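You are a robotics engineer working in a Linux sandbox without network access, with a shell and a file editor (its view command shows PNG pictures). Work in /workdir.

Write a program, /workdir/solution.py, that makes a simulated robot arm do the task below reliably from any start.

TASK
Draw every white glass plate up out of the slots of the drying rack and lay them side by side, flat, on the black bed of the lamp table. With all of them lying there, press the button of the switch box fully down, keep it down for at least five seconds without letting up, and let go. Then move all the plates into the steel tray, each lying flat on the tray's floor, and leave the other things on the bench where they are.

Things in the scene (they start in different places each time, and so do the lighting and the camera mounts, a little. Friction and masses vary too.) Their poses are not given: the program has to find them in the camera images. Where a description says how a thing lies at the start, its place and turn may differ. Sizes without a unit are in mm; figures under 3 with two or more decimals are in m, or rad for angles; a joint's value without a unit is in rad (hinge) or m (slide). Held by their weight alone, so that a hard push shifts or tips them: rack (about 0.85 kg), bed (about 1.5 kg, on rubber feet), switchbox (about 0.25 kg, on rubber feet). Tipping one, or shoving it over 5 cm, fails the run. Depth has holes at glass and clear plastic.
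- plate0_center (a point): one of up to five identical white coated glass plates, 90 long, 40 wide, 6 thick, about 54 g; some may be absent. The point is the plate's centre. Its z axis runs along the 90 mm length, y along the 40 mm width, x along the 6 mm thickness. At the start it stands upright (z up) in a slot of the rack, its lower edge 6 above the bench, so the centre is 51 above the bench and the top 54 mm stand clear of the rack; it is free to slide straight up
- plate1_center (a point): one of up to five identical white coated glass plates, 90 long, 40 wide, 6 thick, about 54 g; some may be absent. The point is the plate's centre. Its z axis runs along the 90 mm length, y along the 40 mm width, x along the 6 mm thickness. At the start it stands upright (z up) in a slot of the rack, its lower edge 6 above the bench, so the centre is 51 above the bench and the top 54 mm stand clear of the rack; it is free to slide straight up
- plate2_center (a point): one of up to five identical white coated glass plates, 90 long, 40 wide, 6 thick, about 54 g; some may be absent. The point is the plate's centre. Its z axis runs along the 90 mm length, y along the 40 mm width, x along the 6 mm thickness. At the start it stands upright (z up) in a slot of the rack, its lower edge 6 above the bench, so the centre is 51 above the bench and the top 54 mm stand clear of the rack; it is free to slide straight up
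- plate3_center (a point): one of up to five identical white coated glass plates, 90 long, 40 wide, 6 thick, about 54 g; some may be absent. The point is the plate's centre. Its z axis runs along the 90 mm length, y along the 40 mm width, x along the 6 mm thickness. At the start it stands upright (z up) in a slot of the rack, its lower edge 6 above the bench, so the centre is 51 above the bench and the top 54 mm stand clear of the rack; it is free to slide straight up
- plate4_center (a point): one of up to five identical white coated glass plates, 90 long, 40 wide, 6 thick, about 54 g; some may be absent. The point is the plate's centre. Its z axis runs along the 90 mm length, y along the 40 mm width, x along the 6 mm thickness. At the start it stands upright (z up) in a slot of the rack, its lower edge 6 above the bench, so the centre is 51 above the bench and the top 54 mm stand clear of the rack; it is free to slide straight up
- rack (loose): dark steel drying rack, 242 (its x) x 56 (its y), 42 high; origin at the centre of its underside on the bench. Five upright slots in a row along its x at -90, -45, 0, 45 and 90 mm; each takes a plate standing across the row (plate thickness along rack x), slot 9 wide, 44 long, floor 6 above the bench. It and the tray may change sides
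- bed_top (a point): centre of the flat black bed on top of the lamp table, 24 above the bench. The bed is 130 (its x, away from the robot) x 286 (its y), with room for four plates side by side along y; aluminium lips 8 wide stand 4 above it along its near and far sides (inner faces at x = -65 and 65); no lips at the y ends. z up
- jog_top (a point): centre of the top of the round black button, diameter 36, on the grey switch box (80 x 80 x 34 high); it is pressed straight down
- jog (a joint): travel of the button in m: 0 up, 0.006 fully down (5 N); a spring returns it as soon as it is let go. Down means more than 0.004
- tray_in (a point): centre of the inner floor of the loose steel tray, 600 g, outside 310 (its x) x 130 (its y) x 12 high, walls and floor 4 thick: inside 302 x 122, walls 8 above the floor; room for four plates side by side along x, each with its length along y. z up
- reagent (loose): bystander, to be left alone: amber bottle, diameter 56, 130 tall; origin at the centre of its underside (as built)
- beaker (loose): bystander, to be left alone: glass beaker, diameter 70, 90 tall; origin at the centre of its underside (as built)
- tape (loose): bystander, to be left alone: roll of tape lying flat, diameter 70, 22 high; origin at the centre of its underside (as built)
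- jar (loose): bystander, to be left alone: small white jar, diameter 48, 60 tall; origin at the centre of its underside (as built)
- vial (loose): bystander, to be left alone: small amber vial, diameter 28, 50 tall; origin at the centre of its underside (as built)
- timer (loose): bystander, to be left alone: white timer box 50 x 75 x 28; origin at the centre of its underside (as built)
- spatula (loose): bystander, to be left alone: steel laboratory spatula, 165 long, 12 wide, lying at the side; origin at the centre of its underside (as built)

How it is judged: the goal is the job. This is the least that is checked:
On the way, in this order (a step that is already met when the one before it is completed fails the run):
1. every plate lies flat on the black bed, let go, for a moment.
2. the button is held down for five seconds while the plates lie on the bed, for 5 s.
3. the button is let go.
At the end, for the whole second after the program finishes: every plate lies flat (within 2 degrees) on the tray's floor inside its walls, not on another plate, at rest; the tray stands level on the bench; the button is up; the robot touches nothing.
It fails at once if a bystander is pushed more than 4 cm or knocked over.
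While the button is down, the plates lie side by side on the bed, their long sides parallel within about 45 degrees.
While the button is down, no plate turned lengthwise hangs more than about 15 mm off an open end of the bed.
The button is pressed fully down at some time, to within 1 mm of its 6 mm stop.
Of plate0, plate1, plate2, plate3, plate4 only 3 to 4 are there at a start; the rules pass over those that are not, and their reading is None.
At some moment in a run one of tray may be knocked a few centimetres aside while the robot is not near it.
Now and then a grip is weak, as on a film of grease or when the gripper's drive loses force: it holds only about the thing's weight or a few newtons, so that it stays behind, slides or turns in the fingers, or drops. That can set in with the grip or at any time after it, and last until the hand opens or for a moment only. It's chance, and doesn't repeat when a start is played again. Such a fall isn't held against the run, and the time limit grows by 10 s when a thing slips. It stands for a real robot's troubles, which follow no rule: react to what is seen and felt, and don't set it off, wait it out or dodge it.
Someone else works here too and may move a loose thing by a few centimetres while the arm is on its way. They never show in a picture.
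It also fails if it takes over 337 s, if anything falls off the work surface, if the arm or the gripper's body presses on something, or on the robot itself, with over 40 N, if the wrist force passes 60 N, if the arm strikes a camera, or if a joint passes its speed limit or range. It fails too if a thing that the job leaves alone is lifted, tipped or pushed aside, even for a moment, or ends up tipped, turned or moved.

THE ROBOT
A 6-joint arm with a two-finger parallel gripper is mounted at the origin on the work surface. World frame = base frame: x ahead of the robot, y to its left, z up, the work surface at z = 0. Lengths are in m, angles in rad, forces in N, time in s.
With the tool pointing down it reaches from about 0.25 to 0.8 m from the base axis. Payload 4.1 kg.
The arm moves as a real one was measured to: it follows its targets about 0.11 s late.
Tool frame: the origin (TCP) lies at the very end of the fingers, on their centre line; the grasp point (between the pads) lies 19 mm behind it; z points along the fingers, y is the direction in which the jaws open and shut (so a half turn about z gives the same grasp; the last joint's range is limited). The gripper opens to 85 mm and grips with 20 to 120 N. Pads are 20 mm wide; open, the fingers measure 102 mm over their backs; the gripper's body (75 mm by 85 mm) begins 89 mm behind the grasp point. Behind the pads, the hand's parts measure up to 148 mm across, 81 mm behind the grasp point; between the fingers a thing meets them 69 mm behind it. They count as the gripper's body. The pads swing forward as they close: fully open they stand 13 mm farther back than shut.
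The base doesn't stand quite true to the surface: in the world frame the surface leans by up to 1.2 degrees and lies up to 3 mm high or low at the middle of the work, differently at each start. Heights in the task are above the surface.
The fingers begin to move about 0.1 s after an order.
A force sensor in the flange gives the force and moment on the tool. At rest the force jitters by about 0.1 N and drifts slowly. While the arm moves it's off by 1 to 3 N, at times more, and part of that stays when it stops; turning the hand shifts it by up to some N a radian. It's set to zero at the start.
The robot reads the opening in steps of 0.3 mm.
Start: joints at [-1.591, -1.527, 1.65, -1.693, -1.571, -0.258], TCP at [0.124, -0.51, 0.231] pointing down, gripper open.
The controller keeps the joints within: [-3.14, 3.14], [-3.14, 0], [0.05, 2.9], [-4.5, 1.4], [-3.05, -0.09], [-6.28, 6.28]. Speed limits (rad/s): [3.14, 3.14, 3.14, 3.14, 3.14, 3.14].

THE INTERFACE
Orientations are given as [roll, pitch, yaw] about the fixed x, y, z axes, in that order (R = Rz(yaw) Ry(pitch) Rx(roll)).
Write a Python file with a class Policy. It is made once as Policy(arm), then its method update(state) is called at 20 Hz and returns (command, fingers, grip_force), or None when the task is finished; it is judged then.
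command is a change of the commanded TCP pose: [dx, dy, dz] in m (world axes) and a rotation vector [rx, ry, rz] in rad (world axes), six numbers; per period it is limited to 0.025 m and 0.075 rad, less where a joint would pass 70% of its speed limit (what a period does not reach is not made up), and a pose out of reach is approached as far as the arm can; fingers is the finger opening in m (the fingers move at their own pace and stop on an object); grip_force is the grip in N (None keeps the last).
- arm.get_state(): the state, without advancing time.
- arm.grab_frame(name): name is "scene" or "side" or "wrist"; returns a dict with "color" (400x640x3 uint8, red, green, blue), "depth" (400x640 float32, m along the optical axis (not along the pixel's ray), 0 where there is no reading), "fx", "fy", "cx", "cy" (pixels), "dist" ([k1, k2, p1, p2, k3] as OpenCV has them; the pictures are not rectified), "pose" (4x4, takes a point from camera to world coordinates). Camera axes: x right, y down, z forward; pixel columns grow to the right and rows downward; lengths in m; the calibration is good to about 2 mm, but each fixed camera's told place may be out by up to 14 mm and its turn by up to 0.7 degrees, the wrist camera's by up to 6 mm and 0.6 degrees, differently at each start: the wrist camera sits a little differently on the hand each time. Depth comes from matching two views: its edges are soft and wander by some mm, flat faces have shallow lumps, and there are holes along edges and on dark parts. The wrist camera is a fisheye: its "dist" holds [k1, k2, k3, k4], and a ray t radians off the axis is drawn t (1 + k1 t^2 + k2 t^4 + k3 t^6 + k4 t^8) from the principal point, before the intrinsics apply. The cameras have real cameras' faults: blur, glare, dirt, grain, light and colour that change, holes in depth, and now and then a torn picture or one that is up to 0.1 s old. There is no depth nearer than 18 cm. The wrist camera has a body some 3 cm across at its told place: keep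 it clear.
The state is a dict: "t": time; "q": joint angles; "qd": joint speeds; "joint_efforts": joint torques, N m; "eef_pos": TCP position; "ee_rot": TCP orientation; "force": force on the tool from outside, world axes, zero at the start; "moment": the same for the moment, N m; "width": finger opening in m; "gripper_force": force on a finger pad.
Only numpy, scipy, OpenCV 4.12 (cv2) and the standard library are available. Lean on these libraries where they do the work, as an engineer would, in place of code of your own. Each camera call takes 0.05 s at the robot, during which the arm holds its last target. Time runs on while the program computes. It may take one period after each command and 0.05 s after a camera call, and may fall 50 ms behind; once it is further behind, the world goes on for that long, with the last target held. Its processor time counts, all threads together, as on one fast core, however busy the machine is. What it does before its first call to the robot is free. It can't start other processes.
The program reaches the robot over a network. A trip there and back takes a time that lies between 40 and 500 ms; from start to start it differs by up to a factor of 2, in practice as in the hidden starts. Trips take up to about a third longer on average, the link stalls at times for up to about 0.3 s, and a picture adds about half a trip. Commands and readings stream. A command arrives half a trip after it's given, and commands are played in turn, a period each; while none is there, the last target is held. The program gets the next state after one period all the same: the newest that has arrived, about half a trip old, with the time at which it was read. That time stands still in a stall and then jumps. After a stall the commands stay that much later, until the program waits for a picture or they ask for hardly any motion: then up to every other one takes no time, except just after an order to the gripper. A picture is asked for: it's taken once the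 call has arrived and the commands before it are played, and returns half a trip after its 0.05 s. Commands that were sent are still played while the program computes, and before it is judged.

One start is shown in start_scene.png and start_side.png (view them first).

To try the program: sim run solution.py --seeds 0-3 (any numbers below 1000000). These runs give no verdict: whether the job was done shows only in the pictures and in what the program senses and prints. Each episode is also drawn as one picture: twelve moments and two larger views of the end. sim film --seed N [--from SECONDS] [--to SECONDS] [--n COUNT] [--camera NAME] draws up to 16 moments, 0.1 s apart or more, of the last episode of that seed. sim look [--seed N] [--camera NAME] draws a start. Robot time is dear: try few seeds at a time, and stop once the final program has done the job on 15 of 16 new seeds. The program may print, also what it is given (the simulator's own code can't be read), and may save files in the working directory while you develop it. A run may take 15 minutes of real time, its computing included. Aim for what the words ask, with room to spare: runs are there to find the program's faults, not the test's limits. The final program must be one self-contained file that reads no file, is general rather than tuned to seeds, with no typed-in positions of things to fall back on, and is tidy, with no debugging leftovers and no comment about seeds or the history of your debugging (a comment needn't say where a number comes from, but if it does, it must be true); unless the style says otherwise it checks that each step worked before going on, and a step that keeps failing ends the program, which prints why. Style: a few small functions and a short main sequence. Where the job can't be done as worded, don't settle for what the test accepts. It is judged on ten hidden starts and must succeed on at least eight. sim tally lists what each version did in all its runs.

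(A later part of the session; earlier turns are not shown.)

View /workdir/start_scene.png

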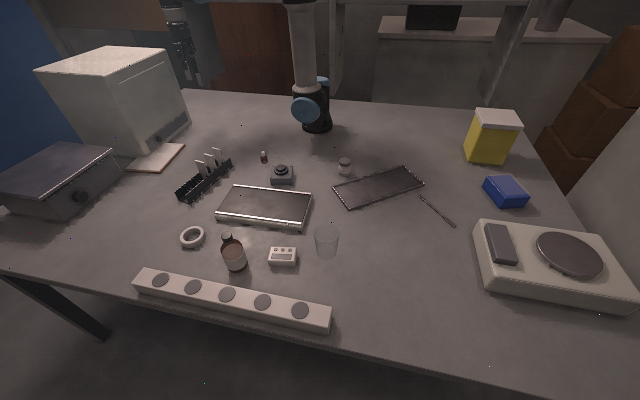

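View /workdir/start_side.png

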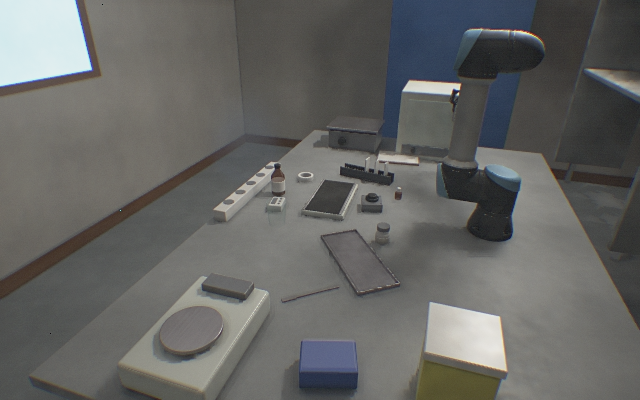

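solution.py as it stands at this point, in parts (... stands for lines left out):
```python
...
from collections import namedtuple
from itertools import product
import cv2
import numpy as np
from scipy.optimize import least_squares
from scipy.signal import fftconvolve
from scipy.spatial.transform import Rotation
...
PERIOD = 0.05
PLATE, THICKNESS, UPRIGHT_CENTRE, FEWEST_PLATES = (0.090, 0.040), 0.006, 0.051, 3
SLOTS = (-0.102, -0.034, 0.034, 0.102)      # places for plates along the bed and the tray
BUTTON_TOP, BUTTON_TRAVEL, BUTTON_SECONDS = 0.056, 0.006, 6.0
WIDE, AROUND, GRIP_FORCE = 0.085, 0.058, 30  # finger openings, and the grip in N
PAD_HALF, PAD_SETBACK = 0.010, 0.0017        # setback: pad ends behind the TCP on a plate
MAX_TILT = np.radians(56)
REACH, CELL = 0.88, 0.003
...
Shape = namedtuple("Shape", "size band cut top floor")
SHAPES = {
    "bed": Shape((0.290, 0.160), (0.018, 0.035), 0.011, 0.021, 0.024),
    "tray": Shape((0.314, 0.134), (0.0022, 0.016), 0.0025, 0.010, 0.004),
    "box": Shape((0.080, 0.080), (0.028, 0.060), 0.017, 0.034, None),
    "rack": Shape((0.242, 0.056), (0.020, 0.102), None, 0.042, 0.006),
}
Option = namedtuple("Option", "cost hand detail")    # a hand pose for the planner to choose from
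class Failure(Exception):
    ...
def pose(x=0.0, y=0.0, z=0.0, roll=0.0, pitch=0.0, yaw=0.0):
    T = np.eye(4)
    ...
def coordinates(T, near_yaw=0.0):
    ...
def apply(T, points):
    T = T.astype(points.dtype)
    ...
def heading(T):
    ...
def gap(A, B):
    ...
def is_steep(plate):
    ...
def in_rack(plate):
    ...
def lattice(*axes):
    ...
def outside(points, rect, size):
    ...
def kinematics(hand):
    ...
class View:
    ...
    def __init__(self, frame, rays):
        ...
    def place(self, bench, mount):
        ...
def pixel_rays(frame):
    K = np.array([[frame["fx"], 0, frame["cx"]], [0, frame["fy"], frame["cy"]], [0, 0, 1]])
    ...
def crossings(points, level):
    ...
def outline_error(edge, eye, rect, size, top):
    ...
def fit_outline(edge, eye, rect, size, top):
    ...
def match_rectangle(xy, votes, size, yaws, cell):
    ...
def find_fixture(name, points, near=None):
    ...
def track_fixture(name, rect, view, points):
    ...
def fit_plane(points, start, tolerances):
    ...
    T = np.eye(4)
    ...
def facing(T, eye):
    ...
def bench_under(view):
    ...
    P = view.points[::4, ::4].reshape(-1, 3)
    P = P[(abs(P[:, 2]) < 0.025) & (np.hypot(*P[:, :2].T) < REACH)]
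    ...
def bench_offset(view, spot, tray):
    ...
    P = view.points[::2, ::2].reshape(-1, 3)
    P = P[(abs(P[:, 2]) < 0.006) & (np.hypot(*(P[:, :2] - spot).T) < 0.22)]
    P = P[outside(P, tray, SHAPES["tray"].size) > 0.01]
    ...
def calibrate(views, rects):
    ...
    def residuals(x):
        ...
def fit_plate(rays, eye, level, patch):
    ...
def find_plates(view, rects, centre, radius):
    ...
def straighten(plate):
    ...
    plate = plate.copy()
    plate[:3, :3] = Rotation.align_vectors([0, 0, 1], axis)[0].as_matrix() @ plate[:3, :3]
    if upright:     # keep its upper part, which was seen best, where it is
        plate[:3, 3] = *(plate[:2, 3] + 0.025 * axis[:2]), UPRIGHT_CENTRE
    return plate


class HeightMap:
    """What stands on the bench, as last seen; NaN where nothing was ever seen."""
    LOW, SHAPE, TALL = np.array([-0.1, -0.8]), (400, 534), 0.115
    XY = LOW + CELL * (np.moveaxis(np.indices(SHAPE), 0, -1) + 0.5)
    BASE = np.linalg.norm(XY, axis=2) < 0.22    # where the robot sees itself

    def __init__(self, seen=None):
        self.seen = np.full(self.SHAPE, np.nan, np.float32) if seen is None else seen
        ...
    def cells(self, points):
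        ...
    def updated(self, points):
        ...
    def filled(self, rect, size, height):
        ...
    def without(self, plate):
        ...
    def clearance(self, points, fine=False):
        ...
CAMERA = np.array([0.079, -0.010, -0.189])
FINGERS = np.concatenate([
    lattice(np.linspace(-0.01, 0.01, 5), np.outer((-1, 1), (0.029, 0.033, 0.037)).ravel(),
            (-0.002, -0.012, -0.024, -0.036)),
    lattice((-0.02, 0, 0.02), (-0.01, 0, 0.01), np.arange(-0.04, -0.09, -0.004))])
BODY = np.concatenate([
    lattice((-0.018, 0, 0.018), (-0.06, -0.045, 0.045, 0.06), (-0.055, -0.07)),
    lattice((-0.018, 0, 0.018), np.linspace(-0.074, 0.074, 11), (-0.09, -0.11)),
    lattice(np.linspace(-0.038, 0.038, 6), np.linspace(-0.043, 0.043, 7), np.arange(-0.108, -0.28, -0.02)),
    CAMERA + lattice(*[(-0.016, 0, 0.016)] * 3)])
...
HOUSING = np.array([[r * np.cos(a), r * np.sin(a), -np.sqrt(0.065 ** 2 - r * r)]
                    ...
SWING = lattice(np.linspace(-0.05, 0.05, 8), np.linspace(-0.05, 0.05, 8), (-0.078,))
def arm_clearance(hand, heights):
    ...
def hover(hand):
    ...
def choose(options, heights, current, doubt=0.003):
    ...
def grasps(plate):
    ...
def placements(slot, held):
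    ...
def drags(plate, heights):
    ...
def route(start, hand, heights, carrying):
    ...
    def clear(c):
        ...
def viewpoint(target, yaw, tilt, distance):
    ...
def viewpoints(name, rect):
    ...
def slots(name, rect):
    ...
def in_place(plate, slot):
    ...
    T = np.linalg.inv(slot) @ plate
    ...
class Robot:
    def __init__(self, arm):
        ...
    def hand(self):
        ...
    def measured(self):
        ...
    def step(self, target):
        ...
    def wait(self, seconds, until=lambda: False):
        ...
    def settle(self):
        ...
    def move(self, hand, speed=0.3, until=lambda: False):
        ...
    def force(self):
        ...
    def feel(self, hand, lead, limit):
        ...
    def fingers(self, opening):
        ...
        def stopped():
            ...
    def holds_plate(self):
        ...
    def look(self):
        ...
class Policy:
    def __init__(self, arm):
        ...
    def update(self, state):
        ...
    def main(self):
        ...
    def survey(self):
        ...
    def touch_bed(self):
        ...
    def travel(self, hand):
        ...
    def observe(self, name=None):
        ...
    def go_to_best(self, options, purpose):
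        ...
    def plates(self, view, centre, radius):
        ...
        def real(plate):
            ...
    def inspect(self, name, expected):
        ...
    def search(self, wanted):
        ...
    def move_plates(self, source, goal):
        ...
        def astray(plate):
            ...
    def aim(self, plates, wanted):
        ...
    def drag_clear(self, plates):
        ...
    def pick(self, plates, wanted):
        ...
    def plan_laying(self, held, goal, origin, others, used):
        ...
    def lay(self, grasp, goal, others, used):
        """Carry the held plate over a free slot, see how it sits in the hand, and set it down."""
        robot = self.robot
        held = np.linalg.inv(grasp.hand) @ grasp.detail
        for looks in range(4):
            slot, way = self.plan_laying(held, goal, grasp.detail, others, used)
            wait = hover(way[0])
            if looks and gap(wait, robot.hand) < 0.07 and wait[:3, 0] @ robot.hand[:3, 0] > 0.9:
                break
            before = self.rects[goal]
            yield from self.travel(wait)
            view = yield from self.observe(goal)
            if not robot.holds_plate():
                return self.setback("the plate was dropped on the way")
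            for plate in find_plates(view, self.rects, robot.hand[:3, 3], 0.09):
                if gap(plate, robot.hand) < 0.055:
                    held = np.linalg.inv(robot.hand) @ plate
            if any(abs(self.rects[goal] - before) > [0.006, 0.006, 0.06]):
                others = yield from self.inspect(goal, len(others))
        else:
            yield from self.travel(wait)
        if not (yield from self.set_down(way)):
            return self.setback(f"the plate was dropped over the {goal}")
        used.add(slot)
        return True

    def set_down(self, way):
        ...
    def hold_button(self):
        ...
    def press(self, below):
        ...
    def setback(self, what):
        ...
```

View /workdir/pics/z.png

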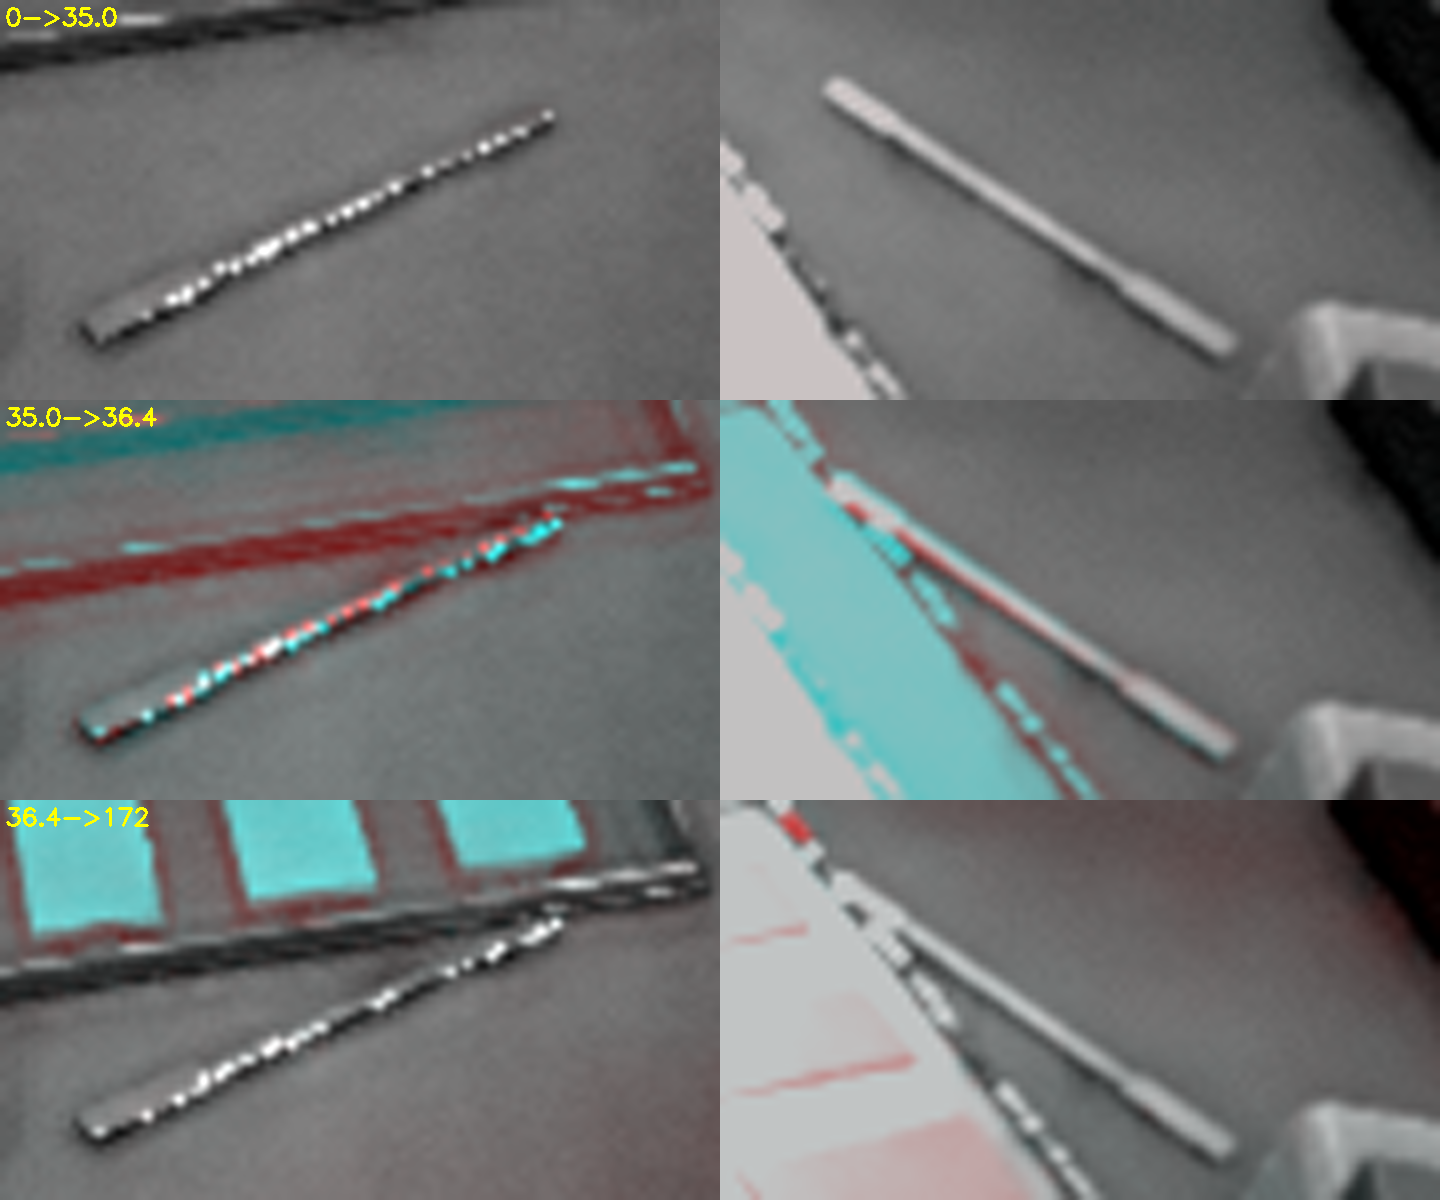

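```bash
cd /workdir; sim film --seed 104 --from 156.6 --to 160.2 --n 12 --camera wrist; cat dev/tail.py; nproc
```

```text
picture: /workdir/pics/part_25_104.png


# ---- dev logging
import pickle, time, traceback, os
np.set_printoptions(linewidth=200, suppress=True, precision=4)
_Base=Policy
class _Arm:
    def __init__(s,arm,p): s.a=arm; s.p=p
    def get_state(s): return s.a.get_state()
    def grab_frame(s,n):
        f=s.a.grab_frame(n); r=s.p.robot; g=dict(f); g.update(st=dict(r.state),bench=r.bench.copy(),mount=r.mount.copy(),hand=r.hand,rects=dict(s.p.rects),cam=n,stack=[x.name for x in traceback.extract_stack()][-6:-2]); g['color']=cv2.imencode('.jpg',f['color'],[1,92])[1]; g['depth']=(np.minimum(f['depth'],3)*2e4).astype('u2'); s.p.fr.append(g); return f
def _wrap(name):
    f=getattr(_Base,name)
    def g(self,*a,**k):
        t=self.robot.state['t']; r=yield from f(self,*a,**k)
        d=''
        if name in('inspect','search'): d=str([x for x in a if isinstance(x,str)])+str(np.round(self.rects.get(a[0],0) if isinstance(a[0],str) else 0,3))+' '+' '.join('(%.0f %.0f %.1f nz%.3f)'%(*(p[:3,3]*1000),p[2,2]) for p in r)
        if name=='pick': d='FAILED' if not r else 'ok %s w%.1f'%(np.round(coordinates(r.hand),2),self.robot.state['width']*1e3)
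        if name=='set_down': d=str(len(a[0]))
        if name=='press': d=str(r)+' z%.4f'%self.robot.measured[2,3]
        if name=='survey': d=str({k:np.round(v,3).tolist() for k,v in self.rects.items()})
        if name=='touch_bed': d=str(np.round(self.robot.mount[:3,3]*1000,1))
        print('%5.1f-%5.1f f%d %s %s'%(t,self.robot.state['t'],len(self.fr)-1,name,d)); return r
    return g
class Policy(_Base):
    def __init__(s,arm):
        s.t0=time.time(); s.rng=np.random.default_rng(); s.fr=[]; s.log=[]; super().__init__(_Arm(arm,s))
    def update(s,st):
        try: c=super().update(st)
        except Exception: print(traceback.format_exc()); c=None
        if c is not None and DROP:
            r=s.robot
            if r.holds_plate() and st['gripper_force']>15 and r.opening==0 and not getattr(s,'was',0):
                s.was=1; s.ng=getattr(s,'ng',0)+1; s.at=st['t']+s.rng.uniform(*DROP[s.ng]) if s.ng in DROP else 1e9
            if r.opening>0: s.was=0; s.at=1e9
            if st['t']>getattr(s,'at',1e9): s.until=st['t']+.4; s.at=1e9; print('INJECT',round(st['t'],1),np.round(coordinates(r.hand),2))
            if st['t']<getattr(s,'until',0): c=(c[0],.05,c[2])
        r=s.robot; s.log.append(np.r_[st['t'],st['eef_pos'],st['force'],st['width'],st['gripper_force'],r.target,r.opening,st['q']])
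        if c is None:
            fn='/workdir/data/run_%d.pkl'%(time.time_ns()//1000%10**10); print(fn,'real',round(time.time()-s.t0)); pickle.dump((s.fr,np.array(s.log)),open(fn,'wb'))
        return c
for _n in ('survey','touch_bed','inspect','search','pick','lay','hold_button','drag_clear','press'): setattr(Policy,_n,_wrap(_n))

if globals().get('FORCE_DRAG'):
    _aim=Policy.aim
    def aim(self,plates,wanted):
        p=plates[0]; key=int(p[2,3]>.015); done=self.__dict__.setdefault('dragged',set())
        if abs(p[2,2])>.9 and key not in done:
            done.add(key); print('FORCED DRAG of',p[:3,3], [ (e-s)[:3,3] for s,e in [next(drags(straighten(p),self.heights.without(p)),(p,p))]]); yield from self.drag_clear([p]); return False
        return (yield from _aim(self,plates,wanted))
    Policy.aim=aim

if globals().get('SLANTS'):
    import inspect as _i
    _g=grasps; _lay=Policy.lay; _n=[0]
    def grasps(plate):
        for o in _g(plate):
            if is_steep(plate) and _n[0]<len(SLANTS):
                if o.cost>1: continue
                piv=o.hand@pose(-PAD_HALF,0,-PAD_SETBACK); 
                o=o._replace(hand=piv@pose(pitch=np.radians(SLANTS[_n[0]]-45))@np.linalg.inv(piv)@o.hand@pose(z=.002))
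            yield o
    def lay(self,*a):
        r=yield from _lay(self,*a); _n[0]+=1; return r
    Policy.lay=lay
4
```

View /workdir/pics/part_25_104.png

```bash
cd /workdir; python3 -c "
import pickle,numpy as np
np.set_printoptions(linewidth=200,suppress=True,precision=1)
fr,L=pickle.load(open('data/run_2720225589.pkl','rb'))
m=(L[:,0]>156.4)&(L[:,0]<160.2)
for r in L[m][::2]: print('%.2f'%r[0],r[1:4]*1e3,r[4:7],'w%.1f gf%.1f op%.0f'%(r[7]*1e3,r[8],r[15]*1e3))"
```

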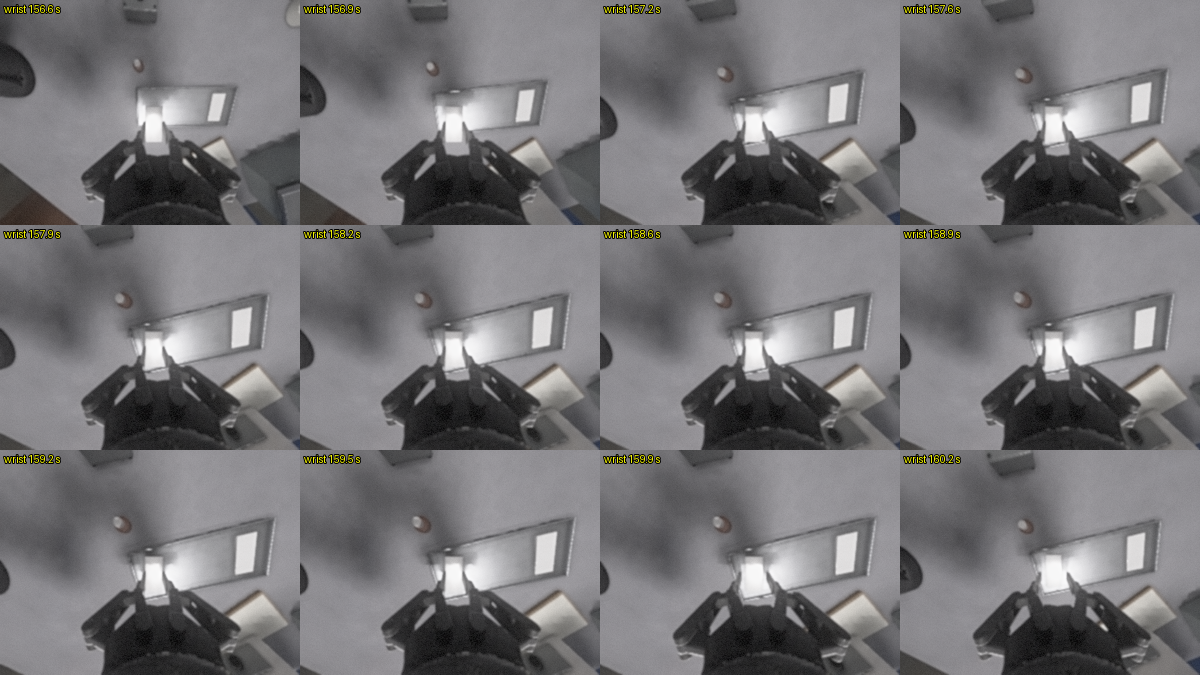

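```text
156.45 [ 315.6 -325.2   82.9] [-2.5  1.2 -0.4] w37.3 gf30.7 op0
156.55 [ 315.7 -325.    82.3] [-2.2  1.3  0.2] w37.3 gf30.7 op0
156.65 [ 316.1 -323.7   78.3] [-2.6  0.8  0.2] w37.3 gf30.7 op0
156.75 [ 316.8 -320.7   70.2] [-2.1  1.3  0.3] w37.3 gf30.7 op0
156.85 [ 317.7 -316.6   59. ] [-1.4  0.7  1.1] w37.3 gf30.7 op0
156.95 [ 318.7 -312.    46.3] [-0.8  1.7  0.2] w37.3 gf30.7 op0
157.05 [ 319.7 -307.5   33.9] [-2.3  2.1 -0.6] w37.3 gf30.7 op0
157.15 [ 320.6 -303.5   23.3] [-1.9  1.1 -0.6] w37.3 gf30.7 op0
157.25 [ 321.1 -300.8   16.2] [-2.1  1.2 -0.9] w37.3 gf30.7 op0
157.35 [ 321.4 -299.9   13.5] [-1.6  1.2 -0.3] w37.3 gf30.7 op0
157.45 [ 321.4 -299.8   13. ] [-1.7  0.9 -0.6] w37.3 gf30.7 op0
157.55 [ 321.5 -299.8   13. ] [-1.4  1.  -1. ] w37.3 gf30.7 op0
157.65 [ 321.5 -299.8   13. ] [-1.6  0.9 -0.8] w37.3 gf30.7 op0
157.75 [ 321.5 -299.8   13. ] [-1.2  1.  -0.7] w37.3 gf30.7 op0
157.85 [ 321.5 -299.8   12.5] [-1.6  1.2 -0.4] w37.3 gf30.7 op0
157.95 [ 321.5 -299.8   11.8] [-2.1  1.2 -0.3] w37.3 gf30.7 op0
158.05 [ 321.4 -299.8   11.1] [-2.   1.3  0.2] w37.3 gf30.7 op0
158.15 [ 321.4 -299.8   10.4] [-1.8  1.2 -0.4] w37.3 gf30.7 op0
158.25 [ 321.4 -299.8    9.7] [-1.5  1.5 -0.1] w37.3 gf30.7 op0
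158.35 [ 321.4 -299.8    9. ] [-1.2  1.4 -0.5] w37.3 gf30.7 op0
158.45 [ 321.4 -299.8    8.3] [-1.6  1.9 -0.7] w37.3 gf30.7 op0
158.55 [ 321.4 -299.7    7.6] [-1.8  1.8 -0.6] w37.3 gf30.7 op0
158.65 [ 321.4 -299.7    6.8] [-1.6  1.5 -0. ] w37.3 gf30.7 op0
158.75 [ 321.4 -299.7    6.1] [-1.6  1.5  0.3] w37.3 gf30.7 op0
158.85 [ 321.4 -299.7    5.4] [-1.7  1.1 -0.1] w37.3 gf30.7 op0
158.95 [ 321.4 -299.7    4.7] [-1.6  1.3  0.2] w37.3 gf30.7 op0
159.05 [ 321.4 -299.7    4. ] [-1.5  1.3  0.5] w37.3 gf30.7 op0
159.15 [ 321.3 -299.7    3.2] [-1.2  1.2  0. ] w37.3 gf30.7 op0
159.25 [ 321.3 -299.7    2.5] [-1.3  1.1  0.1] w37.3 gf30.7 op0
159.35 [ 321.4 -299.8    1.9] [-2.6  2.5  8.7] w37.3 gf31.4 op0
159.45 [ 321.6 -300.3    1.7] [-3.7  4.7 21.1] w37.3 gf32.4 op58
159.55 [ 321.7 -300.3    1.9] [-1.3  0.6  6.5] w37.3 gf31.2 op58
159.65 [ 321.4 -299.8    1.9] [-1.8  1.7  1. ] w44.5 gf0.0 op58
159.75 [ 321.4 -299.8    1.9] [-2.   1.5  1.1] w57.6 gf0.0 op58
159.85 [ 321.4 -299.7    1.9] [-2.   1.5  0.8] w58.1 gf0.0 op58
159.95 [ 321.3 -299.6    2.6] [-1.6  1.6 -0.1] w58.1 gf0.0 op58
160.05 [ 321.3 -299.6    7.6] [-2.1  1.2 -0.7] w58.1 gf0.0 op58
160.15 [ 321.5 -299.8   17.9] [-1.9  2.1 -1.3] w58.1 gf0.0 op58
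```

```bash
cd /workdir; cat dev/dbg.py | head -40; cat > dev/inhand.py <<'E'
import sys,pickle,re,numpy as np,cv2
sys.path.insert(0,'.')
from solution import *
np.set_printoptions(linewidth=200,suppress=True,precision=3)
files=re.findall(r'data/run_\d+\.pkl',open('dev/all.log').read())[-12:]
for fn in files:
    fr,L=pickle.load(open(fn,'rb')); rays=None; print(fn)
    for i,g in enumerate(fr):
        if 'lay' not in g['stack'][-3:] or 'inspect' in g['stack']: continue
        f=dict(g); f['color']=cv2.imdecode(g['color'],1); f['depth']=g['depth'].astype('f4')/2e4
        if rays is None: rays=pixel_rays(f)
        v=View(f,rays).place(g['bench'],g['mount']); hand=g['hand']
        ps=[np.linalg.inv(hand)@p for p in find_plates(v,g['rects'],hand[:3,3],.09) if gap(p,hand)<.055]
        print('  ',i,'%.0f'%g['st']['t'],[('xyz',np.round(p[:3,3]*1e3,1).tolist(),'skew %.3f %.3f'%(p[1,0],p[1,2]),'pitch %.1f'%np.degrees(np.arctan(p[2,0]/p[0,0]))) for p in ps])
E
python3 dev/inhand.py
```

```text
import sys; sys.path.insert(0,'/workdir/dev')
src=open('/workdir/solution.py').read()
src=src.replace("    return plate if alone","    print('    cand',np.round(sides,3),np.round(ends,3),np.round([inner.mean(),ring.mean()],2),alone,against_another)\n    return plate if alone")
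exec(src)
import glob,pickle
np.set_printoptions(linewidth=200, suppress=True, precision=3)
from v import load; fr,log=load(sys.argv[1]); rays=pixel_rays(fr[0])
for i in map(int,sys.argv[2].split(',')):
    f=fr[i]; v=View(f,rays).place(f['bench'],f['mount']); print(i)
    c=f['rects'][sys.argv[3]] if len(sys.argv)>3 else f['hand'][:3,3]
    print([p[:3,3]*1000 for p in find_plates(v,f['rects'],c,.2)])
data/run_990175033.pkl
   9 34 [('xyz', [-0.9, 0.9, 8.5], 'skew 0.022 -0.016', 'pitch 64.8')]
   13 54 [('xyz', [-4.4, -0.0, 10.3], 'skew 0.023 -0.012', 'pitch 84.8')]
   17 77 [('xyz', [3.3, 0.2, 6.6], 'skew 0.021 0.002', 'pitch 45.0')]
   23 111 [('xyz', [-0.9, 0.2, -2.9], 'skew -0.015 0.005', 'pitch 0.2')]
   25 115 [('xyz', [-0.6, -0.1, -2.8], 'skew -0.009 0.006', 'pitch 0.1')]
   29 129 [('xyz', [-0.3, -0.0, -2.9], 'skew -0.005 0.005', 'pitch 0.2')]
   33 144 [('xyz', [-0.0, -0.1, -2.9], 'skew -0.008 0.004', 'pitch 0.1')]
data/run_1072823419.pkl
   7 32 [('xyz', [-1.4, 0.3, 6.3], 'skew 0.034 -0.000', 'pitch 65.0')]
   11 55 [('xyz', [-5.2, 0.0, 8.0], 'skew 0.013 0.017', 'pitch 84.9')]
   15 80 [('xyz', [4.6, 0.2, 8.2], 'skew 0.020 0.007', 'pitch 45.4')]
   19 100 [('xyz', [4.9, 0.1, 8.4], 'skew 0.018 0.002', 'pitch 45.4')]
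   25 139 [('xyz', [-0.9, 0.1, -3.3], 'skew -0.011 0.003', 'pitch 0.1')]
   27 142 [('xyz', [-1.0, 0.1, -3.3], 'skew -0.013 0.004', 'pitch 0.0')]
   31 158 [('xyz', [-0.9, 0.3, -3.3], 'skew -0.013 0.004', 'pitch 0.1')]
   35 173 [('xyz', [-0.8, 0.1, -3.3], 'skew -0.010 0.003', 'pitch 0.2')]
   39 188 [('xyz', [-1.3, 0.1, -3.2], 'skew -0.004 0.004', 'pitch 0.0')]
data/run_1024719895.pkl
   7 34 [('xyz', [3.4, 0.5, 17.7], 'skew 0.021 -0.004', 'pitch 64.9')]
   12 61 []
   16 89 [('xyz', [3.2, 0.6, 7.3], 'skew 0.024 0.006', 'pitch 45.6')]
   22 130 [('xyz', [0.1, 0.4, -3.4], 'skew 0.008 0.001', 'pitch 0.1')]
   24 133 [('xyz', [0.4, 0.4, -3.4], 'skew 0.004 0.002', 'pitch 0.1')]
   28 154 [('xyz', [-0.1, 0.4, -3.5], 'skew 0.010 -0.001', 'pitch 0.1')]
   32 171 [('xyz', [0.4, 0.4, -3.5], 'skew 0.010 0.000', 'pitch 0.2')]
data/run_1064703184.pkl
   7 33 [('xyz', [2.3, -2.9, 15.4], 'skew -0.144 -0.009', 'pitch 64.9')]
   11 57 []
   19 89 [('xyz', [17.8, -0.0, 20.2], 'skew -0.016 0.002', 'pitch 46.4')]
   25 125 [('xyz', [-0.6, -0.1, -3.0], 'skew -0.008 0.004', 'pitch 0.1')]
   27 129 [('xyz', [-0.6, 0.2, -3.0], 'skew 0.007 0.010', 'pitch 0.2')]
   33 152 [('xyz', [-1.1, 0.1, -3.0], 'skew -0.005 0.007', 'pitch 0.1')]
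   37 168 [('xyz', [-1.1, -0.1, -2.9], 'skew -0.014 0.006', 'pitch 0.1')]
data/run_1841220696.pkl
   7 33 [('xyz', [2.7, 0.3, 6.1], 'skew 0.020 0.006', 'pitch 45.4')]
   11 56 [('xyz', [2.6, 0.2, 6.0], 'skew 0.018 0.001', 'pitch 45.4')]
   15 78 [('xyz', [2.5, 0.4, 6.1], 'skew 0.023 0.005', 'pitch 45.5')]
   21 115 [('xyz', [-1.0, 0.1, -3.2], 'skew -0.006 0.002', 'pitch -0.1')]
   23 118 [('xyz', [-1.1, 0.3, -3.1], 'skew -0.008 0.002', 'pitch -0.0')]
   27 135 [('xyz', [-1.0, 0.3, -3.2], 'skew -0.004 0.003', 'pitch 0.1')]
   31 152 [('xyz', [-1.2, 0.3, -3.1], 'skew -0.012 0.001', 'pitch 0.0')]
data/run_1814049666.pkl
   7 32 [('xyz', [2.4, 0.7, 6.3], 'skew 0.025 0.013', 'pitch 45.2')]
   11 53 [('xyz', [2.3, 0.6, 6.3], 'skew 0.017 0.004', 'pitch 45.4')]
   15 75 [('xyz', [2.3, 0.6, 6.2], 'skew 0.029 0.000', 'pitch 45.3')]
   23 117 [('xyz', [-0.7, 0.2, -3.3], 'skew -0.002 0.005', 'pitch 0.1')]
   25 120 [('xyz', [-0.8, 0.3, -3.3], 'skew -0.004 0.007', 'pitch 0.1')]
   29 136 [('xyz', [-0.7, 0.2, -3.3], 'skew 0.001 0.004', 'pitch 0.1')]
   33 152 [('xyz', [-0.6, 0.2, -3.3], 'skew -0.002 0.007', 'pitch 0.1')]
data/run_1984219064.pkl
   7 30 [('xyz', [2.2, 0.5, 5.6], 'skew 0.015 0.001', 'pitch 45.2')]
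   11 52 [('xyz', [2.4, 0.3, 5.9], 'skew 0.014 0.000', 'pitch 45.2')]
   15 75 [('xyz', [2.1, 0.3, 5.7], 'skew 0.016 -0.002', 'pitch 45.2')]
   19 97 [('xyz', [2.2, 0.4, 5.6], 'skew 0.019 -0.004', 'pitch 45.1')]
   25 133 [('xyz', [-0.7, 0.4, -3.2], 'skew -0.013 0.005', 'pitch 0.2')]
   27 136 []
   31 151 [('xyz', [-0.6, 0.4, -3.2], 'skew -0.017 0.004', 'pitch -0.1')]
   35 166 [('xyz', [-0.1, 0.2, -3.2], 'skew -0.008 0.008', 'pitch 0.1')]
   39 182 [('xyz', [-0.6, 0.3, -3.3], 'skew -0.013 0.006', 'pitch 0.0')]
data/run_1905370429.pkl
   7 27 [('xyz', [2.7, 0.2, 5.9], 'skew 0.025 0.002', 'pitch 45.2')]
   11 45 [('xyz', [2.7, 0.1, 5.8], 'skew 0.024 0.010', 'pitch 45.2')]
   15 62 [('xyz', [2.7, 0.0, 5.8], 'skew 0.025 0.009', 'pitch 45.0')]
   19 79 [('xyz', [2.9, 0.3, 5.9], 'skew 0.018 0.005', 'pitch 45.3')]
   25 111 [('xyz', [-0.7, 0.1, -3.1], 'skew 0.017 0.001', 'pitch -0.0')]
   27 114 [('xyz', [-0.5, 0.1, -3.1], 'skew 0.015 0.002', 'pitch 0.0')]
   31 131 [('xyz', [-0.7, 0.0, -3.1], 'skew 0.017 -0.001', 'pitch -0.2')]
   35 148 [('xyz', [-0.6, -0.0, -3.1], 'skew 0.009 0.000', 'pitch -0.1')]
   39 165 [('xyz', [-0.5, -0.0, -3.2], 'skew 0.017 0.001', 'pitch 0.0')]
data/run_2720225589.pkl
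   9 37 [('xyz', [5.0, 0.1, 10.4], 'skew 0.024 0.000', 'pitch 44.8')]
   13 58 [('xyz', [2.1, -0.0, 5.6], 'skew 0.013 0.005', 'pitch 45.5')]
   17 79 [('xyz', [2.1, -0.2, 5.6], 'skew 0.014 0.012', 'pitch 45.4')]
   21 99 [('xyz', [2.1, -0.1, 5.5], 'skew 0.012 -0.002', 'pitch 45.4')]
   27 136 [('xyz', [-0.0, -0.5, -3.3], 'skew 0.015 0.002', 'pitch -0.1')]
   29 140 [('xyz', [-0.1, -0.2, -3.4], 'skew 0.009 0.001', 'pitch 0.0')]
   33 156 [('xyz', [0.3, 7.1, -3.4], 'skew 0.238 0.000', 'pitch -0.0')]
   36 169 [('xyz', [0.1, -0.1, -3.5], 'skew -0.011 0.005', 'pitch 0.2')]
   40 185 [('xyz', [-0.2, -0.1, -3.6], 'skew -0.017 0.004', 'pitch 0.3')]
   44 201 [('xyz', [-0.1, 0.3, -3.6], 'skew 0.021 -0.000', 'pitch 0.2')]
data/run_2552082750.pkl
   7 34 [('xyz', [2.8, 0.4, 6.4], 'skew 0.027 0.004', 'pitch 45.2')]
   9 39 [('xyz', [2.7, 0.1, 6.3], 'skew 0.038 0.003', 'pitch 45.1')]
   13 62 [('xyz', [7.9, 0.2, 10.9], 'skew 0.029 -0.000', 'pitch 44.4')]
   17 84 [('xyz', [2.5, 0.4, 6.3], 'skew 0.031 0.000', 'pitch 45.2')]
   23 122 [('xyz', [-0.3, 0.1, -3.1], 'skew -0.014 0.003', 'pitch 0.1')]
   25 131 [('xyz', [-0.4, 0.1, -3.1], 'skew -0.014 0.004', 'pitch 0.1')]
   29 149 [('xyz', [-0.3, -0.0, -3.1], 'skew -0.015 0.004', 'pitch 0.1')]
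   33 166 [('xyz', [-0.6, -0.0, -3.0], 'skew -0.020 0.005', 'pitch 0.1')]
data/run_2509771183.pkl
   7 31 [('xyz', [2.1, 0.1, 6.3], 'skew 0.021 0.003', 'pitch 45.3')]
   11 53 [('xyz', [2.3, 0.2, 6.3], 'skew 0.020 0.001', 'pitch 45.4')]
   15 74 [('xyz', [2.3, 0.1, 6.2], 'skew 0.019 0.001', 'pitch 45.4')]
   21 111 [('xyz', [-0.4, -0.2, -3.2], 'skew 0.005 0.002', 'pitch -0.0')]
   23 114 [('xyz', [-0.5, -0.2, -3.3], 'skew 0.007 0.002', 'pitch -0.0')]
   27 130 [('xyz', [-0.2, -0.4, -3.3], 'skew 0.007 0.004', 'pitch 0.0')]
   31 146 [('xyz', [-0.3, -0.3, -0.4], 'skew 0.011 0.002', 'pitch -0.1')]
data/run_2781379588.pkl
   7 31 [('xyz', [-0.8, 0.6, 11.1], 'skew 0.030 0.002', 'pitch 55.8')]
   11 53 [('xyz', [2.2, 0.2, 6.0], 'skew 0.024 0.003', 'pitch 45.4')]
   15 75 [('xyz', [1.8, 0.4, 7.4], 'skew 0.027 -0.000', 'pitch 49.0')]
   19 96 [('xyz', [2.2, 0.2, 6.0], 'skew 0.024 0.001', 'pitch 45.2')]
   25 134 [('xyz', [-0.8, -0.0, -2.8], 'skew 0.005 0.001', 'pitch 0.1')]
   27 137 [('xyz', [-0.7, -0.0, -2.7], 'skew 0.009 -0.000', 'pitch -0.0')]
   31 154 [('xyz', [-0.3, -0.2, -2.7], 'skew 0.010 0.003', 'pitch 0.0')]
   35 170 [('xyz', [-0.4, -0.0, -2.8], 'skew 0.010 0.003', 'pitch 0.1')]
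   39 185 [('xyz', [-0.3, -0.1, -2.9], 'skew 0.012 0.003', 'pitch 0.0')]
```

```bash
cd /workdir; python3 - <<'E'
s=open('solution.py').read()
s=s.replace('''class HeightMap:
''','''def between_pads(held):
    """Rid a plate's pose in the hand of what the jaws rule out: it can only slide and turn between them."""
    return pose(held[0, 3], 0, held[2, 3], pitch=np.arctan2(-held[2, 0], held[0, 0]))


class HeightMap:
''',1)
s=s.replace("held = np.linalg.inv(robot.hand) @ plate\n","held = between_pads(np.linalg.inv(robot.hand) @ plate)\n",1)
open('solution.py','w').write(s)
from solution import *
sl=pose(.6,.1,.027,yaw=.2)
for p in (0,.79,1.1,-.79):
  for r in (0,np.pi):
    for y in (0,np.pi):
      h=pose(.003,0,.006,pitch=p)@pose(roll=r,yaw=y)
      a=sorted(tuple(np.round(np.r_[o.cost,o.hand[:3].ravel()],5)+0) for o in placements(sl,h))
      b=sorted(tuple(np.round(np.r_[o.cost,o.hand[:3].ravel()],5)+0) for o in placements(sl,between_pads(h)))
      assert np.allclose(a,b,atol=1e-4),(p,r,y)
print('same plans')
E
grep -n "between_pads" solution.py; python3 -m pyflakes solution.py 2>&1 | head; time sim run solution.py --seeds 200-202
```

```text
same plans
362:def between_pads(held):
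915:                    held = between_pads(np.linalg.inv(robot.hand) @ plate)
seed 200: ran (145.07 s, 2.43 s of it while the program computed)
  peaks (forces smoothed over 0.04 s; joint_speed as a share of its limit): {'wrist_N': 18.43, 'joint_speed': 0.5}
  printed:
    Done: 3 plates lie in the tray.
seed 201: ran (209.82 s, 3.62 s of it while the program computed)
  peaks (forces smoothed over 0.04 s; joint_speed as a share of its limit): {'wrist_N': 23.09, 'joint_speed': 0.57}; upsets: ['tray knocked at 42.4 s']
  printed:
    At 73 s the plate slipped while it was lifted; trying again.
    Done: 4 plates lie in the tray.
seed 202: ran (195.01 s, 3.42 s of it while the program computed)
  peaks (forces smoothed over 0.04 s; joint_speed as a share of its limit): {'wrist_N': 28.95, 'joint_speed': 0.57}; upsets: ['tray knocked at 21.2 s']
  printed:
    Done: 4 plates lie in the tray.
seed 200 drawn, picture: /workdir/pics/film_41_200.png
seed 201 drawn, picture: /workdir/pics/film_41_201.png
seed 202 drawn, picture: /workdir/pics/film_41_202.png
3 run

real	14m58.575s
user	0m0.083s
sys	0m0.026s
```

```bash
cd /workdir; uptime; ps aux --sort=-%cpu | head -5; time sim run solution.py --seeds 203; uptime; python3 -c "
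import cv2,numpy as np
ims=[cv2.imread(f'pics/film_41_{s}.png') for s in range(200,203)]
cv2.imwrite('pics/m1.png',np.vstack([i[225:] for i in ims]))"
```

View /workdir/pics/m1.png

```text
 11:17:53 up  2:44,  0 users,  load average: 0.03, 0.73, 1.80
USER       PID %CPU %MEM    VSZ   RSS TTY      STAT START   TIME COMMAND
agent    29858 50.0  0.0   7112  4180 ?        R    11:17   0:00 ps aux --sort=-%cpu
root        59  0.1  0.0      0     0 ?        SN   08:33   0:19 [khugepaged]
seed 203: ran (157.67 s, 2.93 s of it while the program computed)
  peaks (forces smoothed over 0.04 s; joint_speed as a share of its limit): {'wrist_N': 18.74, 'joint_speed': 0.5}; upsets: ['bed was moved 23 mm at 13.0 s', 'tray knocked at 25.6 s']
  printed:
    Done: 3 plates lie in the tray.
seed 203 drawn, picture: /workdir/pics/film_42_203.png
1 run
 11:27:22 up  2:54,  0 users,  load average: 0.98, 0.99, 1.42

real	9m29.427s
user	0m0.101s
sys	0m0.016s
```

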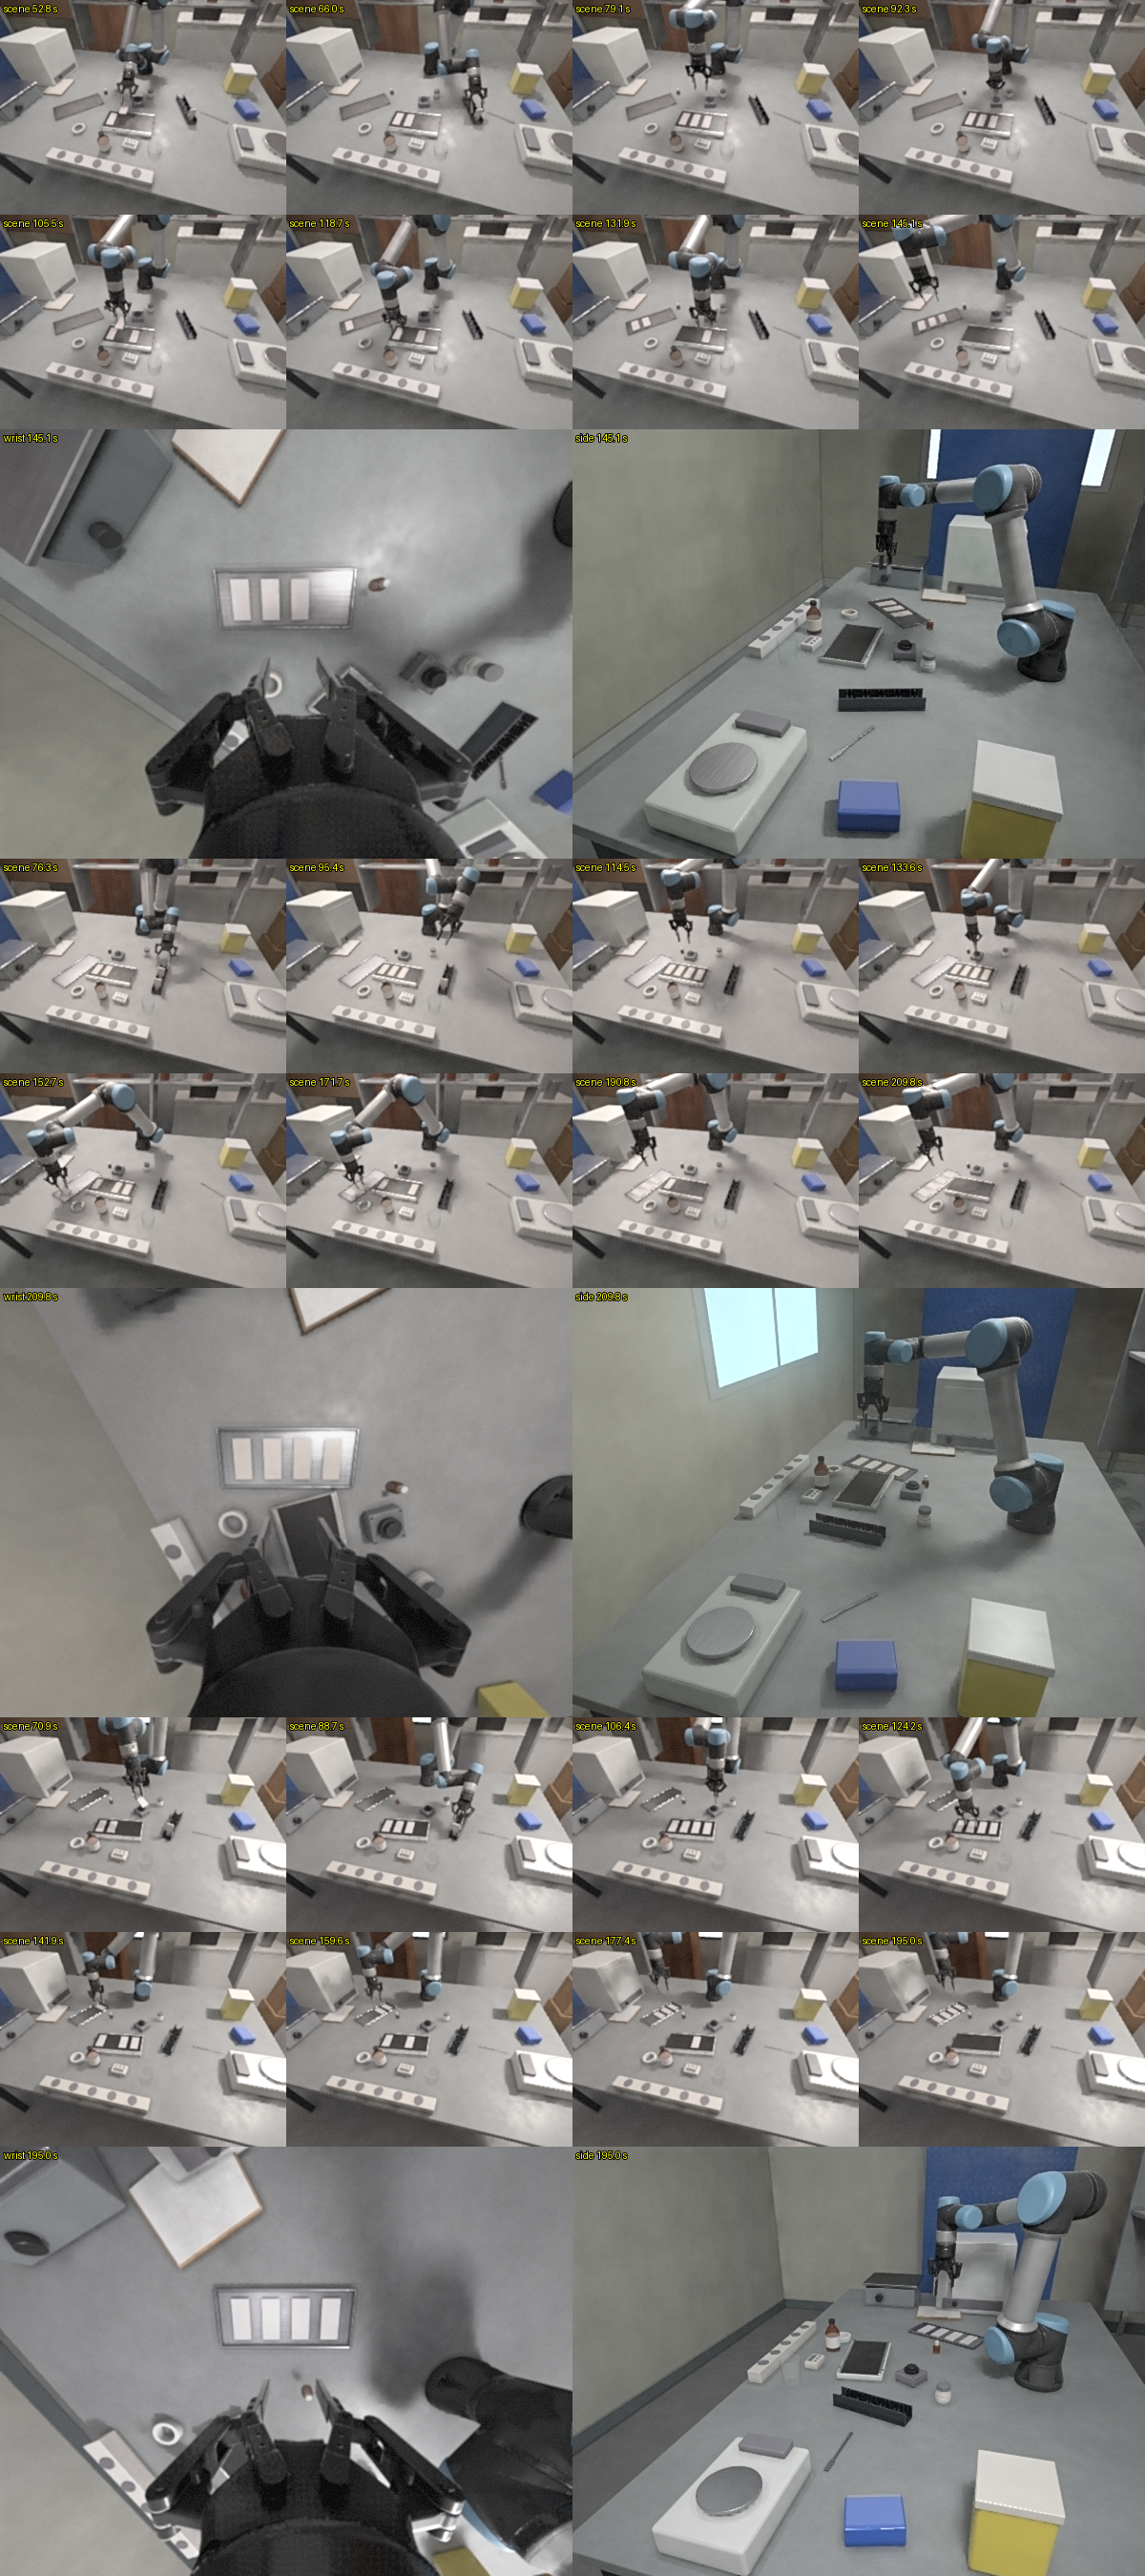

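```bash
cd /workdir; grep -E "^seed [0-9]+: ran|real [0-9]+" dev/all.log | awk '/^seed/{s=$2" "$4} /real/{print s,$NF}' | tr '\n' ';'; echo; (cat solution.py; cat <<'E'

import time
_B=Policy
class _A:
    def __init__(s,a): s.a=a; s.T=[]
    def get_state(s): return s.a.get_state()
    def grab_frame(s,n):
        t=time.time(); f=s.a.grab_frame(n); s.T.append(time.time()-t); return f
class Policy(_B):
    def __init__(s,arm): s.A=_A(arm); super().__init__(s.A); s.last=None; s.out=[]; s.ins=0
    def update(s,st):
        t=time.time()
        if s.last: s.out.append((st['t'],t-s.last,st['width']))
        c=super().update(st); s.last=time.time(); s.ins+=s.last-t
        if st['t']>45:
            o=np.array(s.out); print('frames',np.round(s.A.T,2),'inside',s.ins,'outside',o[:,1].sum())
            for k in range(0,45,2):
                m=(o[:,0]>=k)&(o[:,0]<k+2); print(k,m.sum(),'%.2f'%o[m,1].sum(),'%.3f'%np.median(o[m,1]),'w%.0f'%(o[m,2].mean()*1e3))
            return None
        return c
E
) > dev/timed.py; time sim run dev/timed.py --seeds 5
```

View /workdir/pics/film_42_203.png

```text
8: (182.31 529;11: (124.72 322;12: (243.83 621;16: (181.53 488;11: (202.16 457;12: (333.36 765;13: (209.34 514;15: (187.57 438;13: (31.92 80;17: (31.67 79;18: (33.77 84;19: (32.13 77;13: (150.37 325;17: (194.45 408;18: (177.64 360;19: (174.02 400;100: (159.44 605;101: (159.12 578;102: (189.26 749;103: (172.12 670;104: (208.3 894;105: (173.72 699;106: (152.93 594;107: (193.19 784;
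seed 5: ran (46.51 s, 0.97 s of it while the program computed)
  peaks (forces smoothed over 0.04 s; joint_speed as a share of its limit): {'wrist_N': 16.54, 'joint_speed': 0.52}; upsets: ['tray knocked at 22.9 s']
  printed:
    frames [7.06 1.79 1.61 1.16 1.99 2.08 1.28 1.96 1.9  1.07 1.87] inside 31.78867244720459 outside 110.69499373435974
    0 41 4.68 0.114 w85
    2 35 4.63 0.149 w85
    4 34 4.49 0.146 w85
    6 35 4.47 0.139 w85
    8 26 2.66 0.106 w85
    10 39 6.18 0.146 w22
    12 35 4.35 0.130 w0
    14 40 5.74 0.150 w0
    16 40 4.47 0.098 w0
    18 40 3.66 0.080 w0
    20 33 4.58 0.149 w10
    22 34 4.33 0.131 w58
    24 40 8.58 0.154 w50
    26 40 5.95 0.163 w37
    28 40 5.88 0.165 w37
    30 40 6.46 0.163 w37
    32 32 5.02 0.130 w37
    34 40 4.86 0.118 w37
    36 40 4.93 0.129 w55
    38 34 4.47 0.141 w58
    40 40 5.48 0.148 w58
    42 34 3.00 0.076 w58
    44 17 1.82 0.108 w58
seed 5 drawn, picture: /workdir/pics/film_43_5.png
1 run

real	2m35.318s
user	0m0.089s
sys	0m0.021s
```

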